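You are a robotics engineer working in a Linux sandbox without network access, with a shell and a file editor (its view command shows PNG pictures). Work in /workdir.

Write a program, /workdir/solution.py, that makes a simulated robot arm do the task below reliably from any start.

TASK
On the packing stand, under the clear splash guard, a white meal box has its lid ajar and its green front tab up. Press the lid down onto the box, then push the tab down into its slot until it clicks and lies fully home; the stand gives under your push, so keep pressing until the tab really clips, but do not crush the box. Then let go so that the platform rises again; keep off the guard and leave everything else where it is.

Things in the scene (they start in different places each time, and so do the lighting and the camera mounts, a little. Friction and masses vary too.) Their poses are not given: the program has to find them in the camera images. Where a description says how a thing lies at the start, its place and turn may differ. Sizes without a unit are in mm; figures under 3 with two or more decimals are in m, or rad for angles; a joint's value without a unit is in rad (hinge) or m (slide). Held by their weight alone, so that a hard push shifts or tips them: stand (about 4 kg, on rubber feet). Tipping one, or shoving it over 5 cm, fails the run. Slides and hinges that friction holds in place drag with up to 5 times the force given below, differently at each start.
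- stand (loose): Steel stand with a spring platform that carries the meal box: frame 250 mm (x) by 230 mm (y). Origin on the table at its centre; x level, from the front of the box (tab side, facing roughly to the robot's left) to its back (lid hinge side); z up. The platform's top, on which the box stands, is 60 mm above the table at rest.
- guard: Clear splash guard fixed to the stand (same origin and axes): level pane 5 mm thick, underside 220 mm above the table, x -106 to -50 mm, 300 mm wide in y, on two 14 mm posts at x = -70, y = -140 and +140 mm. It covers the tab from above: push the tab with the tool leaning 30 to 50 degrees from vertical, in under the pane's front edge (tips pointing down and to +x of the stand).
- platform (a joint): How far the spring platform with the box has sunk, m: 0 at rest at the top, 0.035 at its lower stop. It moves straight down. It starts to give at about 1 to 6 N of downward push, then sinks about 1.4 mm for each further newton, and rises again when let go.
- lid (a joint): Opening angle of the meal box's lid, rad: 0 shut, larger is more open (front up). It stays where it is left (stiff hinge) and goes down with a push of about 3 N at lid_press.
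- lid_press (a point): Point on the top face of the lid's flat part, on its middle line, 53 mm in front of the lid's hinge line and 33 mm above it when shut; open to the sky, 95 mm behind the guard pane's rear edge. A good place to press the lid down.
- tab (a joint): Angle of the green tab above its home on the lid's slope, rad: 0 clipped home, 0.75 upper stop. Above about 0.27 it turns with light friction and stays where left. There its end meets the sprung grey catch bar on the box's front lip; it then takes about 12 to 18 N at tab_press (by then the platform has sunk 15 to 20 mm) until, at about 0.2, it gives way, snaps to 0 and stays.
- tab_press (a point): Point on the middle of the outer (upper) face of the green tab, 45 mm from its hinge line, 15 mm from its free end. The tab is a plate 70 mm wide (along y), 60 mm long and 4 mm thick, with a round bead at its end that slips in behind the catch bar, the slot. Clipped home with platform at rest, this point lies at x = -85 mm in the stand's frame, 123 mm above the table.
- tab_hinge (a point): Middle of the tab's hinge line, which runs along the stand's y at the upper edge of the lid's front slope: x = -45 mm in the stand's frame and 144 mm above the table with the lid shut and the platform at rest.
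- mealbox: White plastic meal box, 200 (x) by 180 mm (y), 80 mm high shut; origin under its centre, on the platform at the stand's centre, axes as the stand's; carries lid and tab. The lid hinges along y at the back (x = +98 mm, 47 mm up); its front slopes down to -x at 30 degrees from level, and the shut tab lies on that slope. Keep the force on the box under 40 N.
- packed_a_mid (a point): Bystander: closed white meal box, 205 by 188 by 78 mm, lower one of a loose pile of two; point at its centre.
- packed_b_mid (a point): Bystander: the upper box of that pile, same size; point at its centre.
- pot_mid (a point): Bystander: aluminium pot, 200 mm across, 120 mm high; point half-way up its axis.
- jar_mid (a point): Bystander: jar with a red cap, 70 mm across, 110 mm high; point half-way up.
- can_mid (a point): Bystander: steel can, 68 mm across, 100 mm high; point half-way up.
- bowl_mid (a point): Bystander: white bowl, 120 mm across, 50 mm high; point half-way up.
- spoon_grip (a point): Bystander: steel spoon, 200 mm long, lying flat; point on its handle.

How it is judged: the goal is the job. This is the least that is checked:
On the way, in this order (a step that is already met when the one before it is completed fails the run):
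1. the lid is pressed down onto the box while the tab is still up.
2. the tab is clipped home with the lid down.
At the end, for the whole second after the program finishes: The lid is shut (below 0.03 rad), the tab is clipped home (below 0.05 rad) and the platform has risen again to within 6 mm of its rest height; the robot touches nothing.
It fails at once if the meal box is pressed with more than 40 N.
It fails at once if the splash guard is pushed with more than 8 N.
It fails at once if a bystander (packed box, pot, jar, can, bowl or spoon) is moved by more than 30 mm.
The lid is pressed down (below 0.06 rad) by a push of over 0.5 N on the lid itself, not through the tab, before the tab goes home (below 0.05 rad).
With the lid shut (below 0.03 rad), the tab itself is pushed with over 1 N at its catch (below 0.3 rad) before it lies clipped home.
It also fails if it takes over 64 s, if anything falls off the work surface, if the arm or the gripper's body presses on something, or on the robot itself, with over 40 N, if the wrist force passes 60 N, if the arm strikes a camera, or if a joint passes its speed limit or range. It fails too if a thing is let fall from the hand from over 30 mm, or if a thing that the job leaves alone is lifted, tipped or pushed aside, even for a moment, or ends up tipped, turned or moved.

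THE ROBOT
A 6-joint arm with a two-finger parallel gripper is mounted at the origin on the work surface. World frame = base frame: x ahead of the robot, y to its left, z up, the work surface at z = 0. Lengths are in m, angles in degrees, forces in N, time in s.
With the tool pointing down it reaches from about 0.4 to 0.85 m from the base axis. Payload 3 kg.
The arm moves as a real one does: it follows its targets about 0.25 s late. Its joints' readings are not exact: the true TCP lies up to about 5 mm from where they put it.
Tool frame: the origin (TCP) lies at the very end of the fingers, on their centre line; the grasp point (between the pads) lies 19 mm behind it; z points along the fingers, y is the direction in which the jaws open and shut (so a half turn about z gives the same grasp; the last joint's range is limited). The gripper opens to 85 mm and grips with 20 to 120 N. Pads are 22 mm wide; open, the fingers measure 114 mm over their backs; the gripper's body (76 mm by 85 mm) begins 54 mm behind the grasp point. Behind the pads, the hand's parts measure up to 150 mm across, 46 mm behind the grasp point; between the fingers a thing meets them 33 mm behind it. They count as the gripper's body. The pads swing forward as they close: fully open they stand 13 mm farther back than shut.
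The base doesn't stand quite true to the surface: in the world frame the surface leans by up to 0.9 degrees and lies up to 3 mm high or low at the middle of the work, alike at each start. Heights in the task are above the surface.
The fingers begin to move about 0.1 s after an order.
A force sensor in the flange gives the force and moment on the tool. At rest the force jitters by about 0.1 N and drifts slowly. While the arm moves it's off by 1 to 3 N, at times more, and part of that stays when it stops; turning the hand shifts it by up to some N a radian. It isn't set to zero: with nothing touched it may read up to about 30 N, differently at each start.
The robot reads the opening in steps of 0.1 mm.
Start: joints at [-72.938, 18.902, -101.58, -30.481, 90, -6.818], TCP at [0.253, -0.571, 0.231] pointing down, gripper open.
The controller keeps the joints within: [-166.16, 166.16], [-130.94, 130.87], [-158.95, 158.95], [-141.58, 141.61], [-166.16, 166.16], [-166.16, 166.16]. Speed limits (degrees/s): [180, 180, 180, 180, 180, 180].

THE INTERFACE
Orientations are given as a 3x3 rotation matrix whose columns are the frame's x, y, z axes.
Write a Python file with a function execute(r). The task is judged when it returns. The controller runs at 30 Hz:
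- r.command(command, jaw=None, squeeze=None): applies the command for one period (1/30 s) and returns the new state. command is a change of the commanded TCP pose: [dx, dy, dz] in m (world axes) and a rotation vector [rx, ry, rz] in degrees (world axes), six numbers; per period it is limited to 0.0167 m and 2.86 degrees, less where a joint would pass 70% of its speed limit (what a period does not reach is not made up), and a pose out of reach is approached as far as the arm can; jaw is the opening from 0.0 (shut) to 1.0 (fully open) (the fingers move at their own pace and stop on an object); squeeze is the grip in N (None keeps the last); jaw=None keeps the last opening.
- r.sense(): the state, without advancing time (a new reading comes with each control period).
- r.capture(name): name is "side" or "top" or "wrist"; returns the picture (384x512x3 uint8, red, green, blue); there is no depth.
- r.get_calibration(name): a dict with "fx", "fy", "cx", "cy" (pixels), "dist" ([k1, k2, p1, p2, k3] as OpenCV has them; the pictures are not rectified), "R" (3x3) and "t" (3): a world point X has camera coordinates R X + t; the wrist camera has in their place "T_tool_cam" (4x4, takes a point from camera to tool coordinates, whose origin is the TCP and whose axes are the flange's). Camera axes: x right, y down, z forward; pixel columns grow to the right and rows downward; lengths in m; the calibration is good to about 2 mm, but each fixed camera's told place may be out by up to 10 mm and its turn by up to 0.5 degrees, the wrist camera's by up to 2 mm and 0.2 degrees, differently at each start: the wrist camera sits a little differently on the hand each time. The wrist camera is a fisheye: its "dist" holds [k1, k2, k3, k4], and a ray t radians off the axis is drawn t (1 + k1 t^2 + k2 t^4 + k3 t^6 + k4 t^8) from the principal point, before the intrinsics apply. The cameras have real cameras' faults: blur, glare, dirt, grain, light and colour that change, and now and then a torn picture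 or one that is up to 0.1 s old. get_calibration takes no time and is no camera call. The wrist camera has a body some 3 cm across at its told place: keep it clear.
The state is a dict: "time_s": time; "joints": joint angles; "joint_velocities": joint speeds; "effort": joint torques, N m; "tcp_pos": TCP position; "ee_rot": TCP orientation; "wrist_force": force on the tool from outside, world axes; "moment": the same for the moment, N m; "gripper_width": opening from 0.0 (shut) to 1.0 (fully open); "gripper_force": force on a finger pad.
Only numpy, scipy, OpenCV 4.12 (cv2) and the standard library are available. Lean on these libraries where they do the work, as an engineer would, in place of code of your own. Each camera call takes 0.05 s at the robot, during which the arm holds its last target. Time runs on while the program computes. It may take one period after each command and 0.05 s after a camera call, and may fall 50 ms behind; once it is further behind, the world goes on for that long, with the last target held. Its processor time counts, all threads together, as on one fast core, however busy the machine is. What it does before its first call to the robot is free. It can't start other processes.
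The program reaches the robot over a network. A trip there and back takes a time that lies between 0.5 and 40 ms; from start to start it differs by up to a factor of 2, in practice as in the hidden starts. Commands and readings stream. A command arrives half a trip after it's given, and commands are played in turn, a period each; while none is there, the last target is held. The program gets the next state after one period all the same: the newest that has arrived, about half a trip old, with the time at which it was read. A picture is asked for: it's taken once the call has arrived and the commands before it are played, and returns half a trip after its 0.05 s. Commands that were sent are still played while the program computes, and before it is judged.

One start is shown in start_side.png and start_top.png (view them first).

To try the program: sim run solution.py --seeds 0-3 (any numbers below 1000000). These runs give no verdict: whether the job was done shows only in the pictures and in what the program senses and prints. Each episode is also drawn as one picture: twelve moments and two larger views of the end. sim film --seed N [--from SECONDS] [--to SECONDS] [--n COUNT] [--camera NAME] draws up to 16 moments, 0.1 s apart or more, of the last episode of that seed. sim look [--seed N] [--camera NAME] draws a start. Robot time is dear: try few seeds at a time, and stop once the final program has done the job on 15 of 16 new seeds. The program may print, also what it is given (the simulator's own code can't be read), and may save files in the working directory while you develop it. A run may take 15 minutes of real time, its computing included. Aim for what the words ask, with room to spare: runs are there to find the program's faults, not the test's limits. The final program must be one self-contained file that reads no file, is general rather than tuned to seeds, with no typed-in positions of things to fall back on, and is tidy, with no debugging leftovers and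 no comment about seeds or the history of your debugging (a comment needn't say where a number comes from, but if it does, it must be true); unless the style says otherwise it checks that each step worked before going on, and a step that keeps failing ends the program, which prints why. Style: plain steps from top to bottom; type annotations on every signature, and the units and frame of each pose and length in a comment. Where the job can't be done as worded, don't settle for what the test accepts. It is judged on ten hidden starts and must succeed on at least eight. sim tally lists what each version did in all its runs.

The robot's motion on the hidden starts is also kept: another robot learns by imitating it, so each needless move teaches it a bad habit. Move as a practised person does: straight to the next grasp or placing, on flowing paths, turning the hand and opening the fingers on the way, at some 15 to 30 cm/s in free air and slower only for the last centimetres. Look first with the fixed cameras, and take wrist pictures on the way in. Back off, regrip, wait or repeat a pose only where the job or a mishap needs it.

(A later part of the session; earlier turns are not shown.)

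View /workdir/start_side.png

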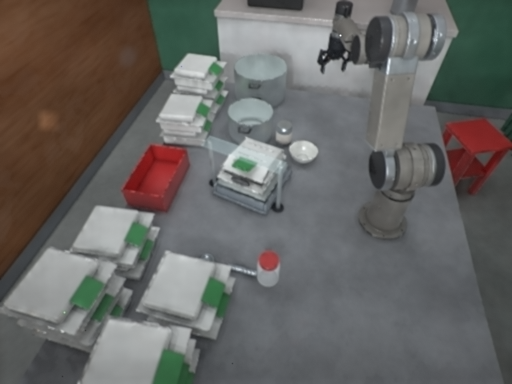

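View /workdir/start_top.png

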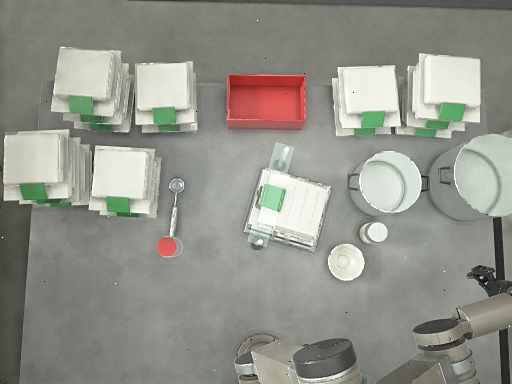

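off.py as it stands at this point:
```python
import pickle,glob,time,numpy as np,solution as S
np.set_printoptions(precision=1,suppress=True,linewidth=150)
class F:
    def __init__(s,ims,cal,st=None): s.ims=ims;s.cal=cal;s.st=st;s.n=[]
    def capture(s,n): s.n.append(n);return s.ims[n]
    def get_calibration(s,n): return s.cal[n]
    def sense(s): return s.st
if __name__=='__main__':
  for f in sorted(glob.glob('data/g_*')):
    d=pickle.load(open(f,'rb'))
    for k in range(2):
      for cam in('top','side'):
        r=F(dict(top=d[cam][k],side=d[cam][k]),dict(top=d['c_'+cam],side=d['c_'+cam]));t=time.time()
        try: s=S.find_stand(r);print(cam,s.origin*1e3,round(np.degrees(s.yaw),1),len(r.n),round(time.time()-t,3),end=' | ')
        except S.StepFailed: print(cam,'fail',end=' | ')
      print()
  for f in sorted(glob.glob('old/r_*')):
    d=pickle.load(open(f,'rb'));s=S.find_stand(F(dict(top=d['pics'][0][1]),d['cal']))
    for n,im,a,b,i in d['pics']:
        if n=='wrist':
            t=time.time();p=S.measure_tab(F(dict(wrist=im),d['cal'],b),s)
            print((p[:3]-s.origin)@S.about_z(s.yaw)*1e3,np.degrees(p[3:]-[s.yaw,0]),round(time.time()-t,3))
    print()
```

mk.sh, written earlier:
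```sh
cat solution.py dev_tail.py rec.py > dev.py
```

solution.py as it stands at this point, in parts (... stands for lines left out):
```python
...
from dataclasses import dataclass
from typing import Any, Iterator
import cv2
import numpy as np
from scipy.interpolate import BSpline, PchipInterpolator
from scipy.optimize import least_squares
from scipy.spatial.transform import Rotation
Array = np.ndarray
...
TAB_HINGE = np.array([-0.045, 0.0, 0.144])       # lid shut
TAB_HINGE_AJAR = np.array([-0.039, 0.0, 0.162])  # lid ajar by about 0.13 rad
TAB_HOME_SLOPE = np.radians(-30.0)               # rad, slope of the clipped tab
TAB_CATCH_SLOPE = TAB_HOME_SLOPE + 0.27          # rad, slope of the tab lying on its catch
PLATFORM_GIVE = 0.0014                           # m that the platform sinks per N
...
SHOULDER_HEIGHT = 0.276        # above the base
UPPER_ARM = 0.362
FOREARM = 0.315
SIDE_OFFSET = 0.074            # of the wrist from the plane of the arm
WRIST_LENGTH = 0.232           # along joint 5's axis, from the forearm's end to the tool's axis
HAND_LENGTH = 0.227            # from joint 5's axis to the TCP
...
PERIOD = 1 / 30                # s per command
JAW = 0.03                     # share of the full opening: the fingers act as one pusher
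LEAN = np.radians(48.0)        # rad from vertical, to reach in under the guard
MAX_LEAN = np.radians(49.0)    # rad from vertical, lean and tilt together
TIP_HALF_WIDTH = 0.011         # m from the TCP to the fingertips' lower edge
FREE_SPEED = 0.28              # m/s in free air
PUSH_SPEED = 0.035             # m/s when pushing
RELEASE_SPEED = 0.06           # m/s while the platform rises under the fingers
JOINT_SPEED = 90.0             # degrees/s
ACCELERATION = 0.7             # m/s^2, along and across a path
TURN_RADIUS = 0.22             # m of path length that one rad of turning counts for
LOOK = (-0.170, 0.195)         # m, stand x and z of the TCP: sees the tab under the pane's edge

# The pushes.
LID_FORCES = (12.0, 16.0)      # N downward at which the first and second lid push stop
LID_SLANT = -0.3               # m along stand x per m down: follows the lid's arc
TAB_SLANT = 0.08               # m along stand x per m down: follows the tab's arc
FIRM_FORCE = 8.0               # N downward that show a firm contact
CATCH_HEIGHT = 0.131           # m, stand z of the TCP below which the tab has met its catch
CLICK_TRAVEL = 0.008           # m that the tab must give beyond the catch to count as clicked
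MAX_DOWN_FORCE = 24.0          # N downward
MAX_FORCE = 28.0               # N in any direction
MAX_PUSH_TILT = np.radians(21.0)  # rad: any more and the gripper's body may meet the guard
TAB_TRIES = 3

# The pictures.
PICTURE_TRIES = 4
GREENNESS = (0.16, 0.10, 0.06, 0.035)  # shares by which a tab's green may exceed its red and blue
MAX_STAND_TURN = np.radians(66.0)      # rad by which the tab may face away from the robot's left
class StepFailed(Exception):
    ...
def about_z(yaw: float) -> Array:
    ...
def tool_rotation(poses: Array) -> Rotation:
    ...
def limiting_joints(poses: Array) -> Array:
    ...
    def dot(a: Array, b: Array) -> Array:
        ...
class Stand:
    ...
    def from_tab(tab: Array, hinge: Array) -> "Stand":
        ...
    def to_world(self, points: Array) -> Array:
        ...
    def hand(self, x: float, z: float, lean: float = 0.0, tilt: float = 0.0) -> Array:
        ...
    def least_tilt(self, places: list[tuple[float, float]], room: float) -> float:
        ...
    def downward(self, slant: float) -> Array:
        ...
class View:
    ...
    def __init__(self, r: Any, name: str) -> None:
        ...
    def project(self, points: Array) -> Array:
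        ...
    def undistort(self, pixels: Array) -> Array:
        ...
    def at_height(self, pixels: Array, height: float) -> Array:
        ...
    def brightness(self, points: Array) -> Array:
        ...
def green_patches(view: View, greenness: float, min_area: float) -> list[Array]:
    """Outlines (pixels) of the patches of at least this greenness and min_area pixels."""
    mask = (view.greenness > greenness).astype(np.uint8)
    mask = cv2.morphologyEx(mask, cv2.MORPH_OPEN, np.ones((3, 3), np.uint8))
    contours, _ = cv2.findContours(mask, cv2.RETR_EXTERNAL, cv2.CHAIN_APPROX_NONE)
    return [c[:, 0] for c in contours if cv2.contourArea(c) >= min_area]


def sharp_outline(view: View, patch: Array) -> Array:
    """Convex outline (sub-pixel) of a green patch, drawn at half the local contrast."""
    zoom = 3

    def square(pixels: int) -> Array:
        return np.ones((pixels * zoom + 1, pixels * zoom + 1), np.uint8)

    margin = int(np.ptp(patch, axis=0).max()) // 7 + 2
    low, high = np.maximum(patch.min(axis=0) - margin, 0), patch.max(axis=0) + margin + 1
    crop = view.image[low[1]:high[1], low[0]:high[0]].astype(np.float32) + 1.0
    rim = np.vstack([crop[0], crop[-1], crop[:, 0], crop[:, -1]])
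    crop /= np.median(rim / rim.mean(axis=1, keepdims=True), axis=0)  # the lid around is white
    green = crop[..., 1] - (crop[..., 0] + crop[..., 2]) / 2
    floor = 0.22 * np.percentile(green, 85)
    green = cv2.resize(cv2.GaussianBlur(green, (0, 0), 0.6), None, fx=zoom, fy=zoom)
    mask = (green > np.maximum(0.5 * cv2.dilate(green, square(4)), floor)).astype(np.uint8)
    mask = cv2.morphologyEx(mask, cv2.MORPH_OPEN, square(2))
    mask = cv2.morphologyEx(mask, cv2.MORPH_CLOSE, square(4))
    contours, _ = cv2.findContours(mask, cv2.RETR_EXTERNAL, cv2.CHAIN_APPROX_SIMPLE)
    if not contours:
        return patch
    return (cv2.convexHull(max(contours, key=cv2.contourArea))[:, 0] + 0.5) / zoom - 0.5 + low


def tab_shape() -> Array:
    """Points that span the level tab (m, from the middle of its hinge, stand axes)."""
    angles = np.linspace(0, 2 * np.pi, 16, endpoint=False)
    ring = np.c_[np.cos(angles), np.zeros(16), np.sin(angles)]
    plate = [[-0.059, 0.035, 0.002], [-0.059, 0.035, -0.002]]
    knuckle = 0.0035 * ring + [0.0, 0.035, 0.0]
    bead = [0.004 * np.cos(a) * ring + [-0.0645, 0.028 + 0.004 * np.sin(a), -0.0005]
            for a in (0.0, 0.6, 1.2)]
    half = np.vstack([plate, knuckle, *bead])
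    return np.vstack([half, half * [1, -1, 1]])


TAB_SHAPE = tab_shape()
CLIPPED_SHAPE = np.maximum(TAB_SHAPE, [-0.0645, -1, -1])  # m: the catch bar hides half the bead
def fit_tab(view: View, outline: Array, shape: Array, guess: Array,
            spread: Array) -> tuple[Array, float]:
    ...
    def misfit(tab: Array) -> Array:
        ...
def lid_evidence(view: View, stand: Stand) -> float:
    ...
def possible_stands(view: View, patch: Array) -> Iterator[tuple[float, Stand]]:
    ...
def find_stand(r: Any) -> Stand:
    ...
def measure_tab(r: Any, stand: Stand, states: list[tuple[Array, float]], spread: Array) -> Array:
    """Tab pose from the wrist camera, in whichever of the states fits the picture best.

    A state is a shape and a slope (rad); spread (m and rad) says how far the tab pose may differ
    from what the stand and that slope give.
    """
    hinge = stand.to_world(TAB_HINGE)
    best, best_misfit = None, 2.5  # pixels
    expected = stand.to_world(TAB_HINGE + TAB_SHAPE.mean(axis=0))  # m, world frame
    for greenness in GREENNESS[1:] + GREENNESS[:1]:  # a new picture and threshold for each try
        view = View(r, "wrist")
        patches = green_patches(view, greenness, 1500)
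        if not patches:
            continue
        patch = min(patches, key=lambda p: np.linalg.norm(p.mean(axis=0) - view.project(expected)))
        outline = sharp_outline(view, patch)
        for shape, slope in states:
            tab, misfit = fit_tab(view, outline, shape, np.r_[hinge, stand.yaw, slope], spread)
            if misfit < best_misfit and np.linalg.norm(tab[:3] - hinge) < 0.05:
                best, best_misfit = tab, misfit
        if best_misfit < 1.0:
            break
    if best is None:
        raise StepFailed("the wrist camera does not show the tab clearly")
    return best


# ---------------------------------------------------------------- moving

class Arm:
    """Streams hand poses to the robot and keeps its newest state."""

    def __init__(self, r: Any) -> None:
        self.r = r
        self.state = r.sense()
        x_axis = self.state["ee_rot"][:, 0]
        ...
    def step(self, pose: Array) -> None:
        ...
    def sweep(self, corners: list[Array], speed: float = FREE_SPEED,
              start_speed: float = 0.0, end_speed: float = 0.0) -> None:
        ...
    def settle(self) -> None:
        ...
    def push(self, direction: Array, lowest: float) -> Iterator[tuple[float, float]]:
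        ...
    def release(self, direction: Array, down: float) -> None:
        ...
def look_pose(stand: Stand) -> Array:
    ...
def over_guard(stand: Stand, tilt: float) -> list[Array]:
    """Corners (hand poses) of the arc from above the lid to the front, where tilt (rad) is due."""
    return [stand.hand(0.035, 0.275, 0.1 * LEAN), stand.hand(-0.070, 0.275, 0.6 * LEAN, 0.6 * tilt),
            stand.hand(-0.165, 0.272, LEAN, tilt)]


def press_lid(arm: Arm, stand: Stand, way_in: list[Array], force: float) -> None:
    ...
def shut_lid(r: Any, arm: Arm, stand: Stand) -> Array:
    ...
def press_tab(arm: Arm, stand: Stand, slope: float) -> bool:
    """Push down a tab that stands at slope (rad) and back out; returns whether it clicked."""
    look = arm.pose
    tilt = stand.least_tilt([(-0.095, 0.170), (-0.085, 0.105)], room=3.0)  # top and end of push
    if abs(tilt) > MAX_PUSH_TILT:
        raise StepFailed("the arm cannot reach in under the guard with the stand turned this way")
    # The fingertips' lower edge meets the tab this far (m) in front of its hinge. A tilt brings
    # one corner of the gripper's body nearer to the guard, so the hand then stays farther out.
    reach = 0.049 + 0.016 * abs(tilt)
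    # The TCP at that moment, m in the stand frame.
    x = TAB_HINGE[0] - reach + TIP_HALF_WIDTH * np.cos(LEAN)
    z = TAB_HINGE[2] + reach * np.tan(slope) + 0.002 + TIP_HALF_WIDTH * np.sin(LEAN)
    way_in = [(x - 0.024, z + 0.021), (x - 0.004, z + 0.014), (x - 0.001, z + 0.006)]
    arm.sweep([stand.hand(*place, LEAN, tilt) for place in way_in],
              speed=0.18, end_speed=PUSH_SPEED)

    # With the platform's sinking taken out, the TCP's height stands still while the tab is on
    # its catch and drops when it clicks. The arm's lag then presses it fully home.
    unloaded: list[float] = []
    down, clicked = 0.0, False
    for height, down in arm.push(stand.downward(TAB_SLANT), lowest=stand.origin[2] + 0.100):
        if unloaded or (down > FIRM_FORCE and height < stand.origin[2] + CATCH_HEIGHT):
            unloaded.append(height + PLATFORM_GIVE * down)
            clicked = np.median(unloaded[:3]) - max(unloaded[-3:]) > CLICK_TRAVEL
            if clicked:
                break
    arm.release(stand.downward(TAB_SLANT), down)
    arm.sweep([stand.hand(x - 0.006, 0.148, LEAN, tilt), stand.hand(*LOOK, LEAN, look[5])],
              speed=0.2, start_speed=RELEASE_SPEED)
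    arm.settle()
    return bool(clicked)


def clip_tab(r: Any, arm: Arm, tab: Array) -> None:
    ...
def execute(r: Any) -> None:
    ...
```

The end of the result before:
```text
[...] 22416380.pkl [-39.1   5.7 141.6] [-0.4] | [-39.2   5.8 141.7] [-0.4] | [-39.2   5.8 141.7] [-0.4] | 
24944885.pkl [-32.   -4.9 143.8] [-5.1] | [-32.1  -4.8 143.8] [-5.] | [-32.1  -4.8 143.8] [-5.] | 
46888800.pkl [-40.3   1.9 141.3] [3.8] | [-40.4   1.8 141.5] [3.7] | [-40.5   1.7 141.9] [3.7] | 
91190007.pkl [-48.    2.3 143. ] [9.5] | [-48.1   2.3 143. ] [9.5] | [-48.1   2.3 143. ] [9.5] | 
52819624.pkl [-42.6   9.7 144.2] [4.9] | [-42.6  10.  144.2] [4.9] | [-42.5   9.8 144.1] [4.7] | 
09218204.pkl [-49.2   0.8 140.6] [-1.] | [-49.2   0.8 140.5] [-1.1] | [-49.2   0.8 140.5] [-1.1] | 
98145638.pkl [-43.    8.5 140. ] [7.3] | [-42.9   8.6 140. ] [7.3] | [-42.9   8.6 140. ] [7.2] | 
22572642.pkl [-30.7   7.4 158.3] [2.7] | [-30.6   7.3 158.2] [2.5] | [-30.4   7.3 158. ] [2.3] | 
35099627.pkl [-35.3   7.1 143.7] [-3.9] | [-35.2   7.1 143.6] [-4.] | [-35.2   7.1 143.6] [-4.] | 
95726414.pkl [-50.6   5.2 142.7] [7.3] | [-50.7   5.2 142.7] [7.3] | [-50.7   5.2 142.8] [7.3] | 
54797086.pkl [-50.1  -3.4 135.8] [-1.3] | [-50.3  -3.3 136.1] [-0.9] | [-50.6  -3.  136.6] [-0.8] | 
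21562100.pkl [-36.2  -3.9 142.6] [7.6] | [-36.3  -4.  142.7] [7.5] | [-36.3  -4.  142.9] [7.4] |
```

```bash
cd /workdir; python3 - <<'E'
s=open('solution.py').read()
def R(a,b):
    global s
    assert s.count(a)==1,a
    s=s.replace(a,b)
R("LOOK = (-0.170, 0.195)","LOOK = (-0.178, 0.188)")
R("stand.hand(-0.165, 0.272, LEAN, tilt)","stand.hand(-0.170, 0.268, LEAN, tilt)")
R('''CATCH_HEIGHT = 0.131           # m, stand z of the TCP below which the tab has met its catch
''','''CATCH_HEIGHT = 0.131           # m, stand z of the TCP below which the tab has met its catch
CATCH_FORCE = 11.0             # N downward that only the catch resists, not the tab's hinge
''')
R('''        if unloaded or (down > FIRM_FORCE and height < stand.origin[2] + CATCH_HEIGHT):
''','''        deep = height < stand.origin[2] + CATCH_HEIGHT
        if unloaded or down > (FIRM_FORCE if deep else CATCH_FORCE):
''')
open('solution.py','w').write(s)
E
python3 off3.py | awk '/NO/ || !/tilt \[-?0. +-?0.\]/' | cut -c1-150; sim run solution.py --seeds 2000-2007 | grep -v -e drawn -e printed
cat > ends.py <<'E'
import glob,cv2,os,sys,numpy as np
T=[]
for n in range(int(sys.argv[1]),int(sys.argv[2])+1):
    im=cv2.imread(max(glob.glob(f'pics/film_*_{n}.png'),key=os.path.getmtime))
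    T.append(np.vstack([im[745:1005,60:540],cv2.resize(im[675:,600:],(480,360))]))
cv2.imwrite('pics/f.png',np.vstack([np.hstack(T[:4]),np.hstack(T[4:])]))
E
python3 ends.py 2000 2007
```

View /workdir/pics/f.png

```text
(0.43, -0.1) -35 NO
(0.43, -0.1) -50 NO
(0.43, -0.1) -65 tilt [-10. -14.] min [-153.  -87.   41.   -7.] max [-102.  -27.   90.  100.] speed [54. 53. 26. 77. 52. 75.] clear 40 3
(0.43, 0.1) -35 tilt [-14. -18.] min [-153.  -83.   41.   -7.] max [-102.  -23.   90.   99.] speed [53. 53. 30. 75. 52. 79.] clear 39 0
(0.43, 0.1) -50 tilt [-0. -2.] min [-153. -100.   42.   -7.] max [-102.  -30.   90.  105.] speed [54. 55. 31. 87. 51. 64.] clear 41 8
(0.43, 0.1) -135 tilt [-8. -0.] min [-149.  -64.   70.   -7.] max [-30.  54.  90. 163.] speed [41. 62. 90. 89. 17. 68.] clear 40 8
(0.43, 0.1) -148 tilt [-30. -16.] min [-150.  -64.   89.   -7.] max [-29.  56. 102. 164.] speed [42. 62. 89. 89. 26. 73.] clear 38 2
(0.5, 0) -35 NO
(0.5, 0) -50 tilt [-8. -2.] min [-153. -135.   42.   -7.] max [-102.  -31.   90.   88.] speed [48. 67. 35. 90. 52. 61.] clear 40 8
(0.5, 0) -135 tilt [6. 0.] min [-138.  -61.   62.   -7.] max [-40.  42.  90. 157.] speed [33. 61. 90. 80. 36. 63.] clear 40 8
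(0.5, 0) -148 tilt [30.  0.] min [-139.  -61.   50.   -7.] max [-53.  36.  90. 163.] speed [33. 50. 68. 81. 45. 67.] clear 38 8
(0.53, 0.13) -35 tilt [-4.  0.] min [-148. -135.   42.   -7.] max [-102.  -31.   90.   77.] speed [44. 64. 42. 89. 51. 45.] clear 40 8
(0.53, 0.13) -120 tilt [14.  0.] min [-132.  -58.   55.   -7.] max [-38.  37.  90. 155.] speed [35. 58. 90. 75. 41. 56.] clear 39 8
(0.53, 0.13) -135 tilt [30.  0.] min [-134.  -58.   50.   -7.] max [-32.  45.  90. 162.] speed [36. 54. 79. 77. 45. 61.] clear 38 8
(0.53, 0.13) -148 NO
(0.6, -0.1) -35 tilt [-26. -16.] min [-147. -137.   41.   -7.] max [-96. -29.  90.  54.] speed [33. 65. 53. 89. 50. 47.] clear 38 2
(0.6, -0.1) -50 tilt [-0. -2.] min [-147. -135.   48.   -7.] max [-98. -29.  90.  53.] speed [37. 68. 58. 85. 47. 22.] clear 41 8
(0.6, -0.1) -135 tilt [18.  0.] min [-117.  -52.   49.   -7.] max [-38.  34.  90. 147.] speed [32. 52. 81. 66. 46. 60.] clear 39 8
(0.6, -0.1) -148 tilt [28.  4.] min [-119.  -53.   47.   -7.] max [-17.  48.  90. 155.] speed [29. 52. 79. 66. 48. 64.] clear 38 8
(0.6, 0.1) -120 tilt [20. -0.] min [-125.  -52.   49.   -7.] max [-30.  40.  90. 150.] speed [32. 55. 86. 67. 46. 53.] clear 39 8
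(0.6, 0.1) -135 tilt [30. 10.] min [-127.  -53.   48.   -7.] max [-12.  50.  90. 159.] speed [32. 57. 90. 70. 47. 58.] clear 38 6
(0.6, 0.1) -148 tilt [-10.   0.] min [-129.  -54.   75.   -7.] max [ -0.  67.  90. 166.] speed [ 32. 109. 229. 129.  19.  62.] clear 40 8
0.00179290771484375
seed 2000: ran (8.64 s)
  peaks (forces smoothed over 0.04 s; joint_speed as a share of its limit): {'wrist_N': 22.54, 'joint_speed': 0.25}
    Stopped: the wrist camera does not show the tab clearly.
seed 2001: ran (12.4 s)
  peaks (forces smoothed over 0.04 s; joint_speed as a share of its limit): {'wrist_N': 22.28, 'joint_speed': 0.29}
    Done: the lid is shut, the tab is clipped home and the platform is up.
seed 2002: ran (12.97 s)
  peaks (forces smoothed over 0.04 s; joint_speed as a share of its limit): {'wrist_N': 22.63, 'joint_speed': 0.35}
    Done: the lid is shut, the tab is clipped home and the platform is up.
seed 2003: ran (12.61 s)
  peaks (forces smoothed over 0.04 s; joint_speed as a share of its limit): {'wrist_N': 22.5, 'joint_speed': 0.38}
    Done: the lid is shut, the tab is clipped home and the platform is up.
seed 2004: ran (12.24 s, 0.1 s of it while the program computed)
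  peaks (forces smoothed over 0.04 s; joint_speed as a share of its limit): {'wrist_N': 22.25, 'joint_speed': 0.38}
    Done: the lid is shut, the tab is clipped home and the platform is up.
seed 2005: ran (12.87 s)
  peaks (forces smoothed over 0.04 s; joint_speed as a share of its limit): {'wrist_N': 22.08, 'joint_speed': 0.32}
    Done: the lid is shut, the tab is clipped home and the platform is up.
seed 2006: ran (13.45 s, 0.14 s of it while the program computed)
  peaks (forces smoothed over 0.04 s; joint_speed as a share of its limit): {'wrist_N': 21.04, 'joint_speed': 0.47}
    Done: the lid is shut, the tab is clipped home and the platform is up.
seed 2007: ran (13.44 s, 0.05 s of it while the program computed)
  peaks (forces smoothed over 0.04 s; joint_speed as a share of its limit): {'wrist_N': 23.77, 'joint_speed': 0.25}
    Done: the lid is shut, the tab is clipped home and the platform is up.
8 run
```

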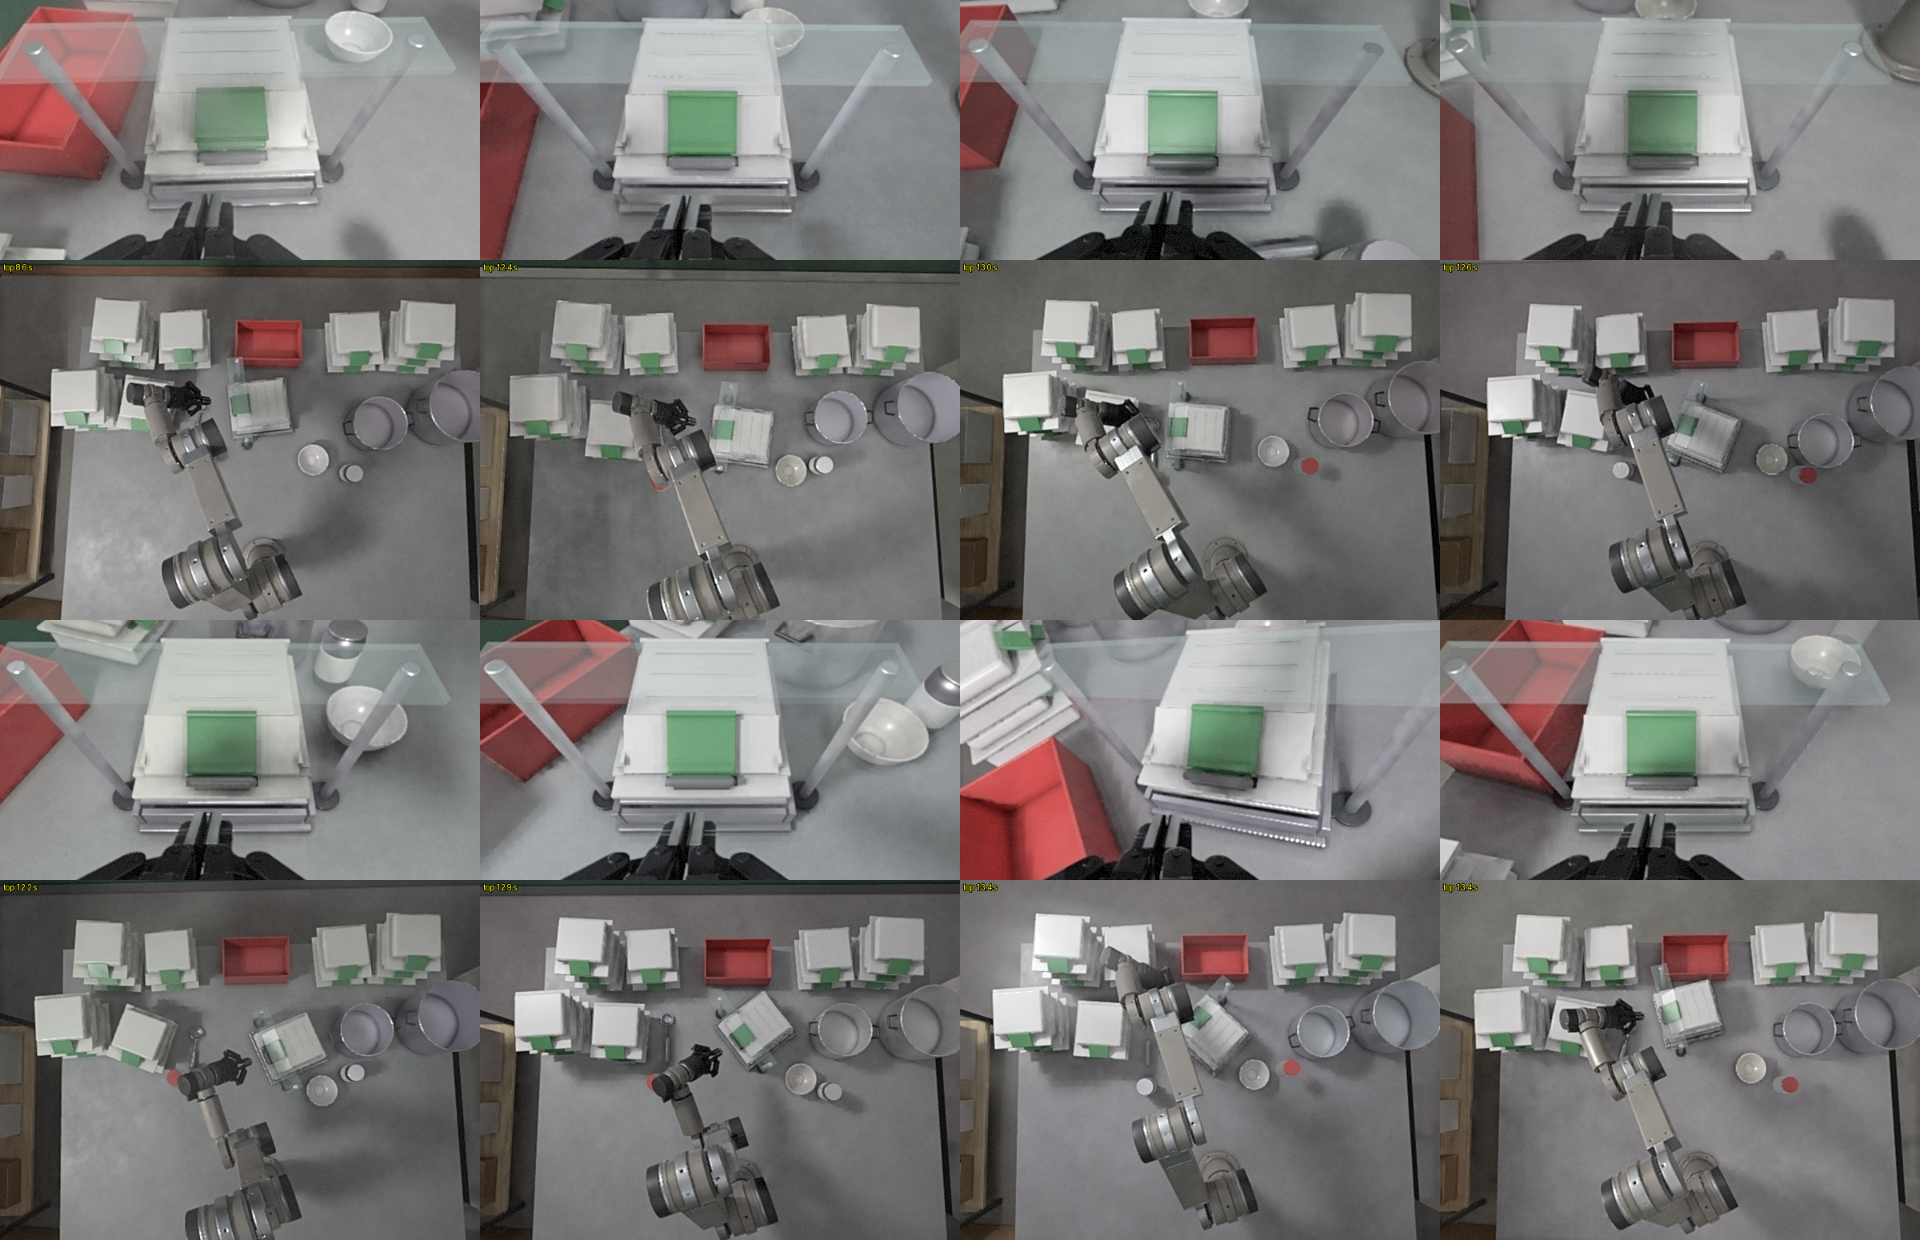

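```bash
cd /workdir; sh mk.sh; sim run dev.py --seeds 2000; cat > v18.py <<'E'
import pickle,glob,sys,numpy as np,solution as S,cv2
from off import F
d=pickle.load(open(sorted(glob.glob('data/r_*'))[-1],'rb'));T=[]
for p,g in zip([p for p in d['pics'] if p[0]=='wrist'],(.1,.06,.035,.16)):
    v=S.View(F(dict(wrist=p[1]),d['cal'],p[3]),'wrist');big=cv2.resize(p[1][...,::-1],None,fx=2,fy=2)
    for q in S.green_patches(v,g,300):
        cv2.polylines(big,[np.int32(q*2+.5)],True,(255,0,0));cv2.polylines(big,[np.int32(S.sharp_outline(v,q)*2+.5)],True,(0,0,255))
    T.append(np.vstack([big[100:600,250:750],cv2.cvtColor(cv2.resize(np.uint8(np.clip(v.greenness*1000+60,0,255)),None,fx=2,fy=2),8)[100:600,250:750]]))
cv2.imwrite('pics/w.png',np.hstack(T))
E
python3 v18.py
```

View /workdir/pics/w.png

```text
seed 2000: ran (8.64 s)
  peaks (forces smoothed over 0.04 s; joint_speed as a share of its limit): {'wrist_N': 22.54, 'joint_speed': 0.25}
  printed:
    stand [0.606 0.031 0.   ] -84.6
       misfit 3.43
       misfit 3.72
       misfit 4.45
    Stopped: the wrist camera does not show the tab clearly.
    /workdir/data/r_1799217497363380932.pkl
seed 2000 drawn, picture: /workdir/pics/film_44_2000.png
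1 run
```

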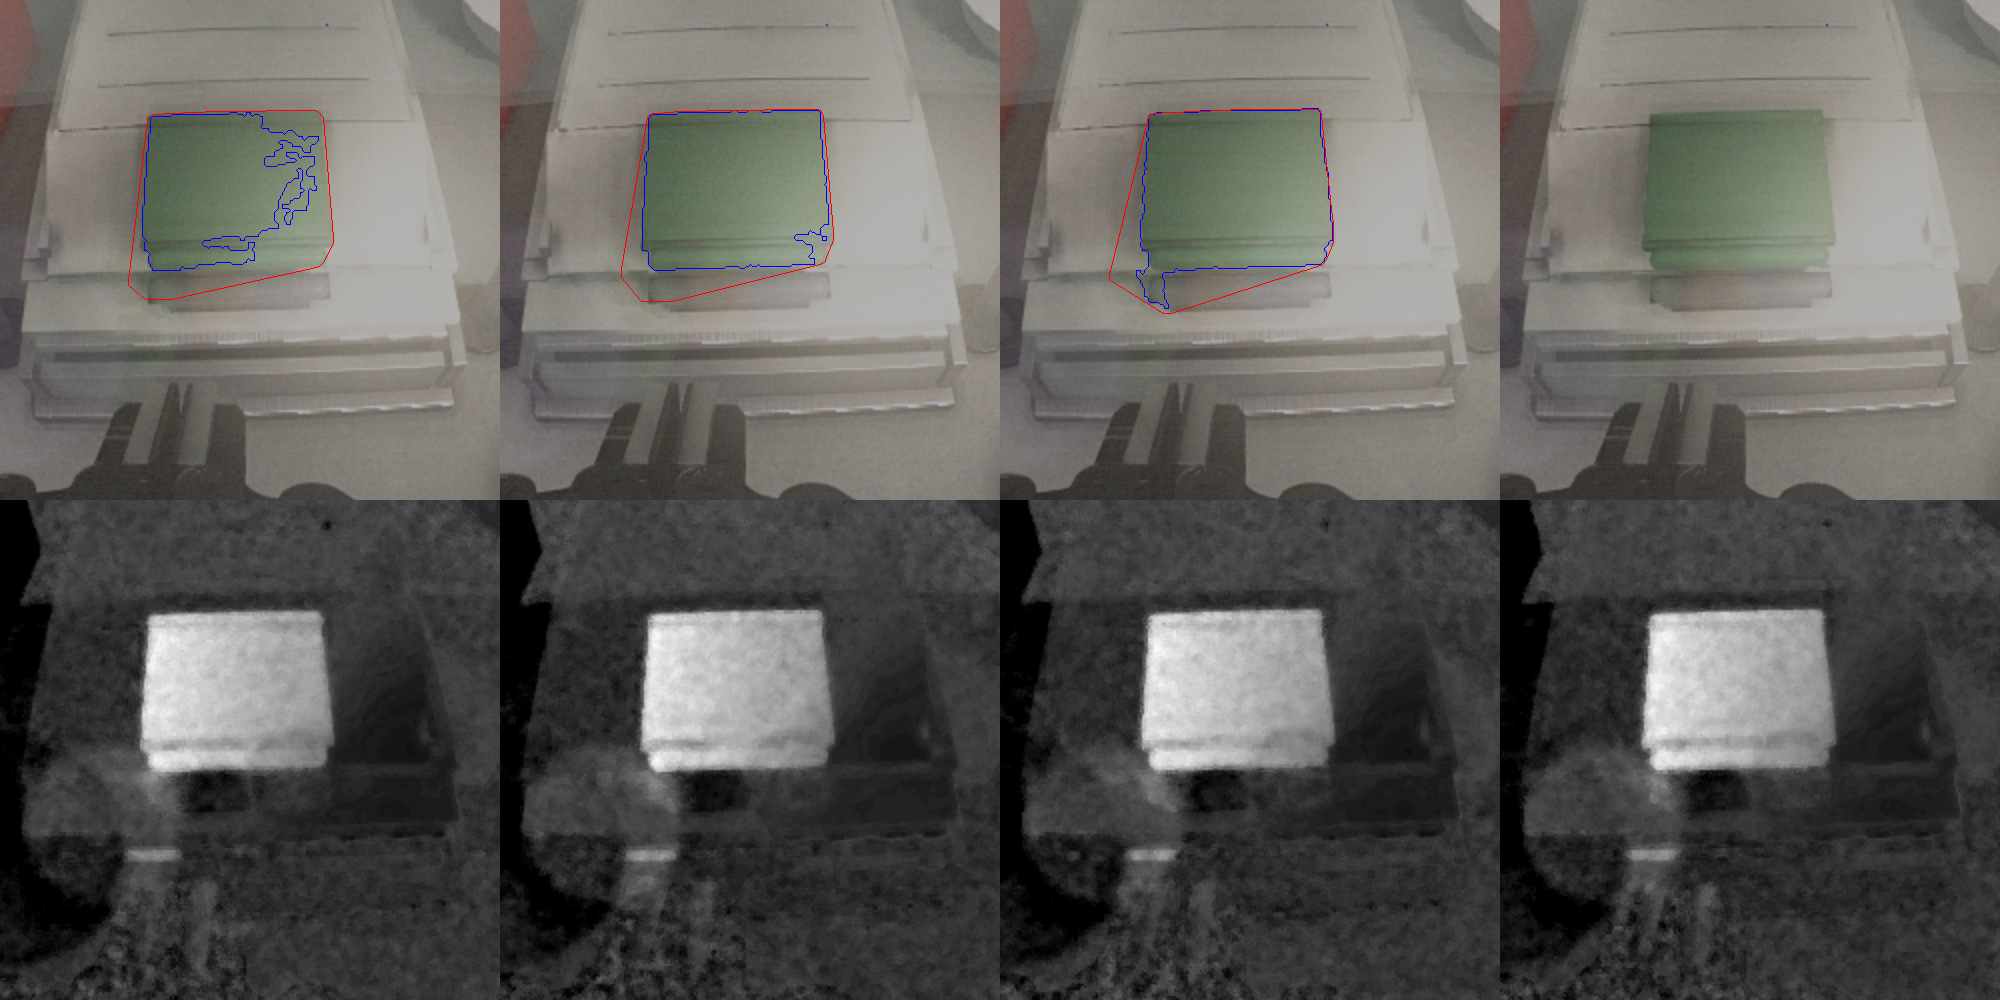

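```bash
cd /workdir; cp solution.py prev.py; python3 - <<'E'
s=open('solution.py').read()
def R(a,b):
    global s
    assert s.count(a)==1,a
    s=s.replace(a,b)
def B(a,b,new):
    global s
    i=s.index(a);j=s.index(b,i);s=s[:i]+new+s[j:]
B('def sharp_outline','def tab_shape','''def tab_outlines(view: View, expected: Array) -> Iterator[Array]:
    """Convex outlines (sub-pixel) of the green patch nearest to a point (m, world frame).

    The edge is drawn at half the local contrast. The first outline takes in faint green, for a
    tab washed out by glare; the later ones leave out more and more, for flare beside the tab.
    """
    zoom, half_size = 3, 80  # the crop reaches half_size pixels from the patch's middle

    def square(pixels: int) -> Array:
        return np.ones((pixels * zoom + 1, pixels * zoom + 1), np.uint8)

    pixel = view.project(expected)[0]
    middles = [patch.mean(axis=0) for level in GREENNESS
               for patch in green_patches(view, level, 1500)]
    if not middles:
        return
    middle = min(middles, key=lambda p: np.linalg.norm(p - pixel)).astype(int)
    low, high = np.maximum(middle - half_size, 0), middle + half_size
    crop = view.image[low[1]:high[1], low[0]:high[0]].astype(np.float32) + 1.0
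    rim = np.vstack([crop[0], crop[-1], crop[:, 0], crop[:, -1]])
    crop /= np.median(rim / rim.mean(axis=1, keepdims=True), axis=0)  # the lid around is white
    green = crop[..., 1] - (crop[..., 0] + crop[..., 2]) / 2
    full = np.percentile(green, 90)
    green = cv2.resize(cv2.GaussianBlur(green, (0, 0), 0.6), None, fx=zoom, fy=zoom)
    half_contrast = 0.5 * cv2.dilate(green, square(4))
    for floor in (0.22, 0.35, 0.5, 0.65):
        mask = (green > np.maximum(half_contrast, floor * full)).astype(np.uint8)
        mask = cv2.morphologyEx(mask, cv2.MORPH_OPEN, square(2))
        mask = cv2.morphologyEx(mask, cv2.MORPH_CLOSE, square(4))
        contours, _ = cv2.findContours(mask, cv2.RETR_EXTERNAL, cv2.CHAIN_APPROX_SIMPLE)
        if contours:
            hull = cv2.convexHull(max(contours, key=cv2.contourArea))[:, 0]
            yield (hull + 0.5) / zoom - 0.5 + low


''')
B('    best, best_misfit = None','\n\n# ---------------------------------------------------------------- moving','''    middle = stand.to_world(TAB_HINGE + TAB_SHAPE.mean(axis=0))  # m, world frame
    best, best_misfit = None, 2.5  # pixels
    for _ in range(PICTURE_TRIES):
        view = View(r, "wrist")
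        for outline in tab_outlines(view, middle):
            for shape, slope in states:
                tab, misfit = fit_tab(view, outline, shape, np.r_[hinge, stand.yaw, slope], spread)
                if misfit < best_misfit and np.linalg.norm(tab[:3] - hinge) < 0.05:
                    best, best_misfit = tab, misfit
            if best_misfit < 0.7:
                return best
        if best_misfit < 1.2:
            break
    if best is None:
        raise StepFailed("the wrist camera does not show the tab clearly")
    return best
''')
R("    hinge = stand.to_world(TAB_HINGE)\n","    hinge = stand.to_world(TAB_HINGE)                            # m, world frame\n")
open('solution.py','w').write(s)
E
cat > stress.py <<'E'
import pickle,glob,time,numpy as np,cv2,solution as S,prev as P
from off import F
np.set_printoptions(precision=1,suppress=True,linewidth=150)
rng=np.random.default_rng(0);yy,xx=np.mgrid[:384,:512]
def spoil(im):
    f=im.astype(float)
    def blob(r,hard=False):
        c=[240,155]+rng.uniform(-90,90,2);d=np.hypot(xx-c[0],yy-c[1])/r
        return (np.clip((1-d)*6,0,1) if hard else np.exp(-d*d))[...,None]
    a=rng.uniform(0,.5);f=f*(1-a)+a*150
    for _ in range(2): f+=blob(rng.uniform(20,50),1)*rng.uniform(0,14,3)
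    f+=blob(90)*rng.uniform(0,50)
    b=blob(rng.uniform(10,25))*rng.uniform(0,.6);f=f*(1-b)+b*70
    return np.uint8(np.clip(f+rng.normal(0,2,f.shape),0,max(im.max(0).mean(),180)))
sp=np.array([.1,.1,.1,1,1]);sp2=np.array([.0005,.0005,.1,1,.01]);E={S:[],P:[]};W={S:[],P:[]}
for f in sorted(glob.glob('data/r_*')):
    d=pickle.load(open(f,'rb'));w=[p for p in d['pics'] if p[0]=='wrist']
    if not w: continue
    st=S.Stand(*d['notes']['coarse'])
    def m(M,im,p=w[0]): return M.measure_tab(F(dict(wrist=im),d['cal'],p[3]),st,[(S.TAB_SHAPE,0.)],sp)
    t0=time.process_time();t=m(S,w[0][1]);t0=time.process_time()-t0;s2=S.Stand.from_tab(t,S.TAB_HINGE)
    def h(M,im): return M.measure_tab(F(dict(wrist=im),d['cal'],w[-1][3]),s2,[(S.CLIPPED_SHAPE,S.TAB_HOME_SLOPE),(S.TAB_SHAPE,S.TAB_CATCH_SLOPE)],sp2)[4]
    has=len(d['notes'].get('tabs',[])) in(2,4) and '22572642' not in f
    u=h(S,w[-1][1]) if has else 0
    print(f[-12:],(t[:3]-st.origin)@S.about_z(st.yaw)*1e3,np.degrees([t[4],u]),'%.3f'%t0)
    for k in range(8):
        im=spoil(w[0][1]);im2=spoil(w[-1][1])
        for M in(S,P):
            try:q=m(M,im);E[M].append(abs((S.Rotation.from_euler('ZY',q[3:]).apply([-.05,0,0])+q[:3]-S.Rotation.from_euler('ZY',t[3:]).apply([-.05,0,0])-t[:3])@S.about_z(st.yaw)).tolist()+[q[2]-t[2]])
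            except M.StepFailed:E[M].append([1,1,1,1])
            if has:
                try:W[M].append(int(abs(h(M,im2)-u)>.1))
                except M.StepFailed:W[M].append(2)
for M in(P,S):
    e=np.array(E[M])*1e3;print(M.__name__,len(e),'fail',(e[:,0]>500).sum(),'pct',np.percentile(e[e[:,0]<500],[50,95,100],axis=0),np.bincount(W[M]))
E
python3 stress.py
```

```text
46978508.pkl [-39.1  -1.7 142.8] [  6.2 -14.7] 0.037
30943508.pkl [-47.8  -5.9 144.9] [  0.4 -30.2] 0.019
74858359.pkl [-42.9  -4.2 143.2] [  2.4 -30.2] 0.021
18130374.pkl [-33.5   4.  141.2] [  7.9 -30.1] 0.020
44285795.pkl [-40.4  -5.4 140.7] [  3.2 -29.9] 0.024
48976192.pkl [-48.1  -0.6 142. ] [ -0.4 -30.2] 0.017
20614848.pkl [-40.4  -1.8 143.1] [  6.4 -30.3] 0.015
29432558.pkl [-42.7  -1.8 143.9] [  7.1 -30. ] 0.017
43126905.pkl [-42.4  -1.7 143.1] [  6.7 -30.3] 0.018
22416380.pkl [-39.1   5.7 141.6] [ -0.3 -30.1] 0.017
24944885.pkl [-31.9  -4.8 143.4] [ -4.8 -30.3] 0.022
46888800.pkl [-40.4   1.9 141.4] [  3.8 -30.5] 0.017
91190007.pkl [-48.    2.3 143. ] [  9.5 -30.1] 0.015
52819624.pkl [-42.8   9.6 144.4] [  4.9 -30. ] 0.017
09218204.pkl [-49.2   0.8 140.5] [ -1.  -30.3] 0.017
98145638.pkl [-42.9   8.5 139.9] [  7.4 -30. ] 0.018
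22572642.pkl [-30.7   7.4 158.3] [2.7 0. ] 0.018
35099627.pkl [-35.2   7.1 143.5] [ -4.  -30.1] 0.015
95726414.pkl [-50.6   5.2 142.7] [  7.3 -30.2] 0.013
54797086.pkl [-50.6  -3.1 135.8] [  0.1 -30.1] 0.025
21562100.pkl [-36.2  -3.9 142.6] [  7.6 -30. ] 0.014
63380932.pkl [-32.9  -6.7 137.3] [-3.7  0. ] 0.040
prev 176 fail 23 pct [[ 0.2  0.1  0.5 -0.1]
 [ 1.7  0.8  3.2  0.8]
 [25.5  3.  40.4 17.6]] [142   2  16]
solution 176 fail 3 pct [[ 0.2  0.1  0.5 -0.1]
 [ 2.2  0.7  3.   0.7]
 [ 6.1  2.7  9.4  5.7]] [157   0   3]
```

```bash
cd /workdir; sim run solution.py --seeds 2000,3000-3007 | grep -v -e drawn -e printed; python3 ends.py 3000 3007
```

View /workdir/pics/f.png

```text
seed 2000: ran (21.09 s)
  peaks (forces smoothed over 0.04 s; joint_speed as a share of its limit): {'wrist_N': 30.65, 'joint_speed': 0.25}
    Done: the lid is shut, the tab is clipped home and the platform is up.
seed 3000: ran (13.36 s, 0.25 s of it while the program computed)
  peaks (forces smoothed over 0.04 s; joint_speed as a share of its limit): {'wrist_N': 20.63, 'joint_speed': 0.35}
    Done: the lid is shut, the tab is clipped home and the platform is up.
seed 3001: ran (12.89 s, 0.08 s of it while the program computed)
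  peaks (forces smoothed over 0.04 s; joint_speed as a share of its limit): {'wrist_N': 23.91, 'joint_speed': 0.26}
    Done: the lid is shut, the tab is clipped home and the platform is up.
seed 3002: ran (12.4 s, 0.13 s of it while the program computed)
  peaks (forces smoothed over 0.04 s; joint_speed as a share of its limit): {'wrist_N': 22.66, 'joint_speed': 0.27}
    Done: the lid is shut, the tab is clipped home and the platform is up.
seed 3003: ran (12.29 s)
  peaks (forces smoothed over 0.04 s; joint_speed as a share of its limit): {'wrist_N': 22.03, 'joint_speed': 0.28}
    Done: the lid is shut, the tab is clipped home and the platform is up.
seed 3004: ran (13.04 s, 0.1 s of it while the program computed)
  peaks (forces smoothed over 0.04 s; joint_speed as a share of its limit): {'wrist_N': 25.84, 'joint_speed': 0.29}
    Done: the lid is shut, the tab is clipped home and the platform is up.
seed 3005: ran (12.61 s)
  peaks (forces smoothed over 0.04 s; joint_speed as a share of its limit): {'wrist_N': 23.75, 'joint_speed': 0.32}
    Done: the lid is shut, the tab is clipped home and the platform is up.
seed 3006: ran (12.97 s)
  peaks (forces smoothed over 0.04 s; joint_speed as a share of its limit): {'wrist_N': 22.8, 'joint_speed': 0.3}
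    Done: the lid is shut, the tab is clipped home and the platform is up.
seed 3007: ran (13.12 s)
  peaks (forces smoothed over 0.04 s; joint_speed as a share of its limit): {'wrist_N': 24.79, 'joint_speed': 0.34}
    Done: the lid is shut, the tab is clipped home and the platform is up.
9 run
```

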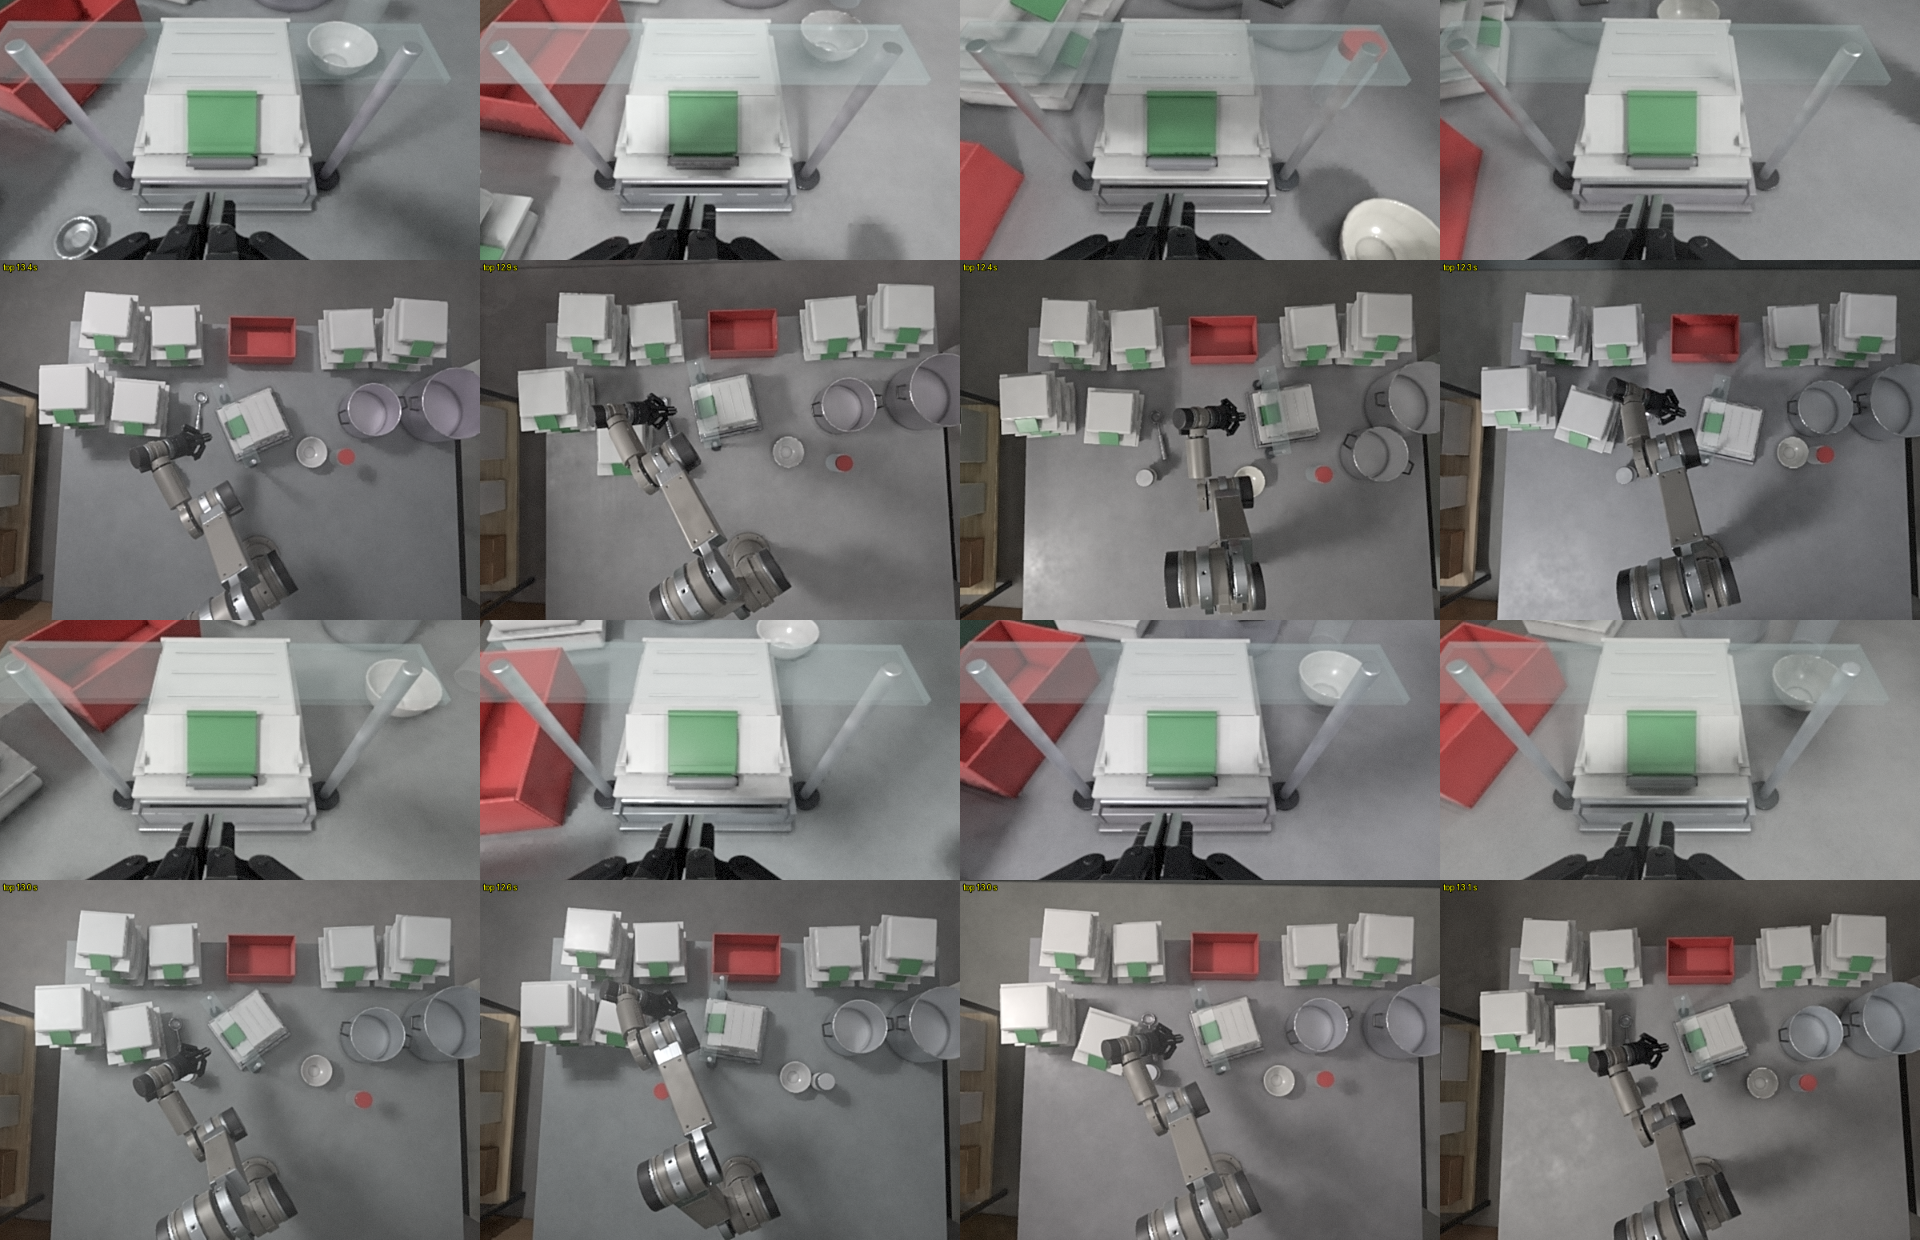

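```bash
cd /workdir; sh mk.sh; sim run dev.py --seeds 2000 | tr '\n' ' ' | sed 's/  */ /g; s/tab \[/\ntab [/g; s/clicked/\nclicked/g'; python3 - <<'E'
import pickle,glob,cv2,numpy as np
d=pickle.load(open(sorted(glob.glob('data/r_*'))[-1],'rb'));w={p[4]:p[1] for p in d['pics'] if p[0]=='wrist'}
cv2.imwrite('pics/w.png',np.hstack([cv2.resize(i[70:250,150:330,::-1],None,fx=2.5,fy=2.5) for i in w.values()]))
E
```

View /workdir/pics/w.png

```text
seed 2000: ran (21.16 s, 0.07 s of it while the program computed) peaks (forces smoothed over 0.04 s; joint_speed as a share of its limit): {'wrist_N': 30.65, 'joint_speed': 0.25} printed: stand [0.606 0.031 0. ] -84.6 misfit 4.09 misfit 2.33 misfit 0.91 misfit 0.74 
tab [12.1 -6.7 -6.7] [ 1.8 -3.7] 
clicked True misfit 13.02 misfit 11.99 misfit 2.33 misfit 1.43 misfit 1.14 misfit 0.69 
tab [-0.1 0.4 1.8] [ 1. -14.4] 
clicked False misfit 9.79 misfit 8.85 misfit 1.22 misfit 0.64 
tab [-0.5 -0.4 2.8] [ 1.5 -14.9] 
clicked False misfit 7.92 misfit 7.04 misfit 2.49 misfit 1.78 misfit 0.96 misfit 0.98 misfit 1.52 misfit 1.95 
tab [-0.5 0.1 2.9] [ 1.5 -29.6] Done: the lid is shut, the tab is clipped home and the platform is up. /workdir/data/r_1799217693808263738.pkl seed 2000 drawn, picture: /workdir/pics/film_54_2000.png 1 run
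```

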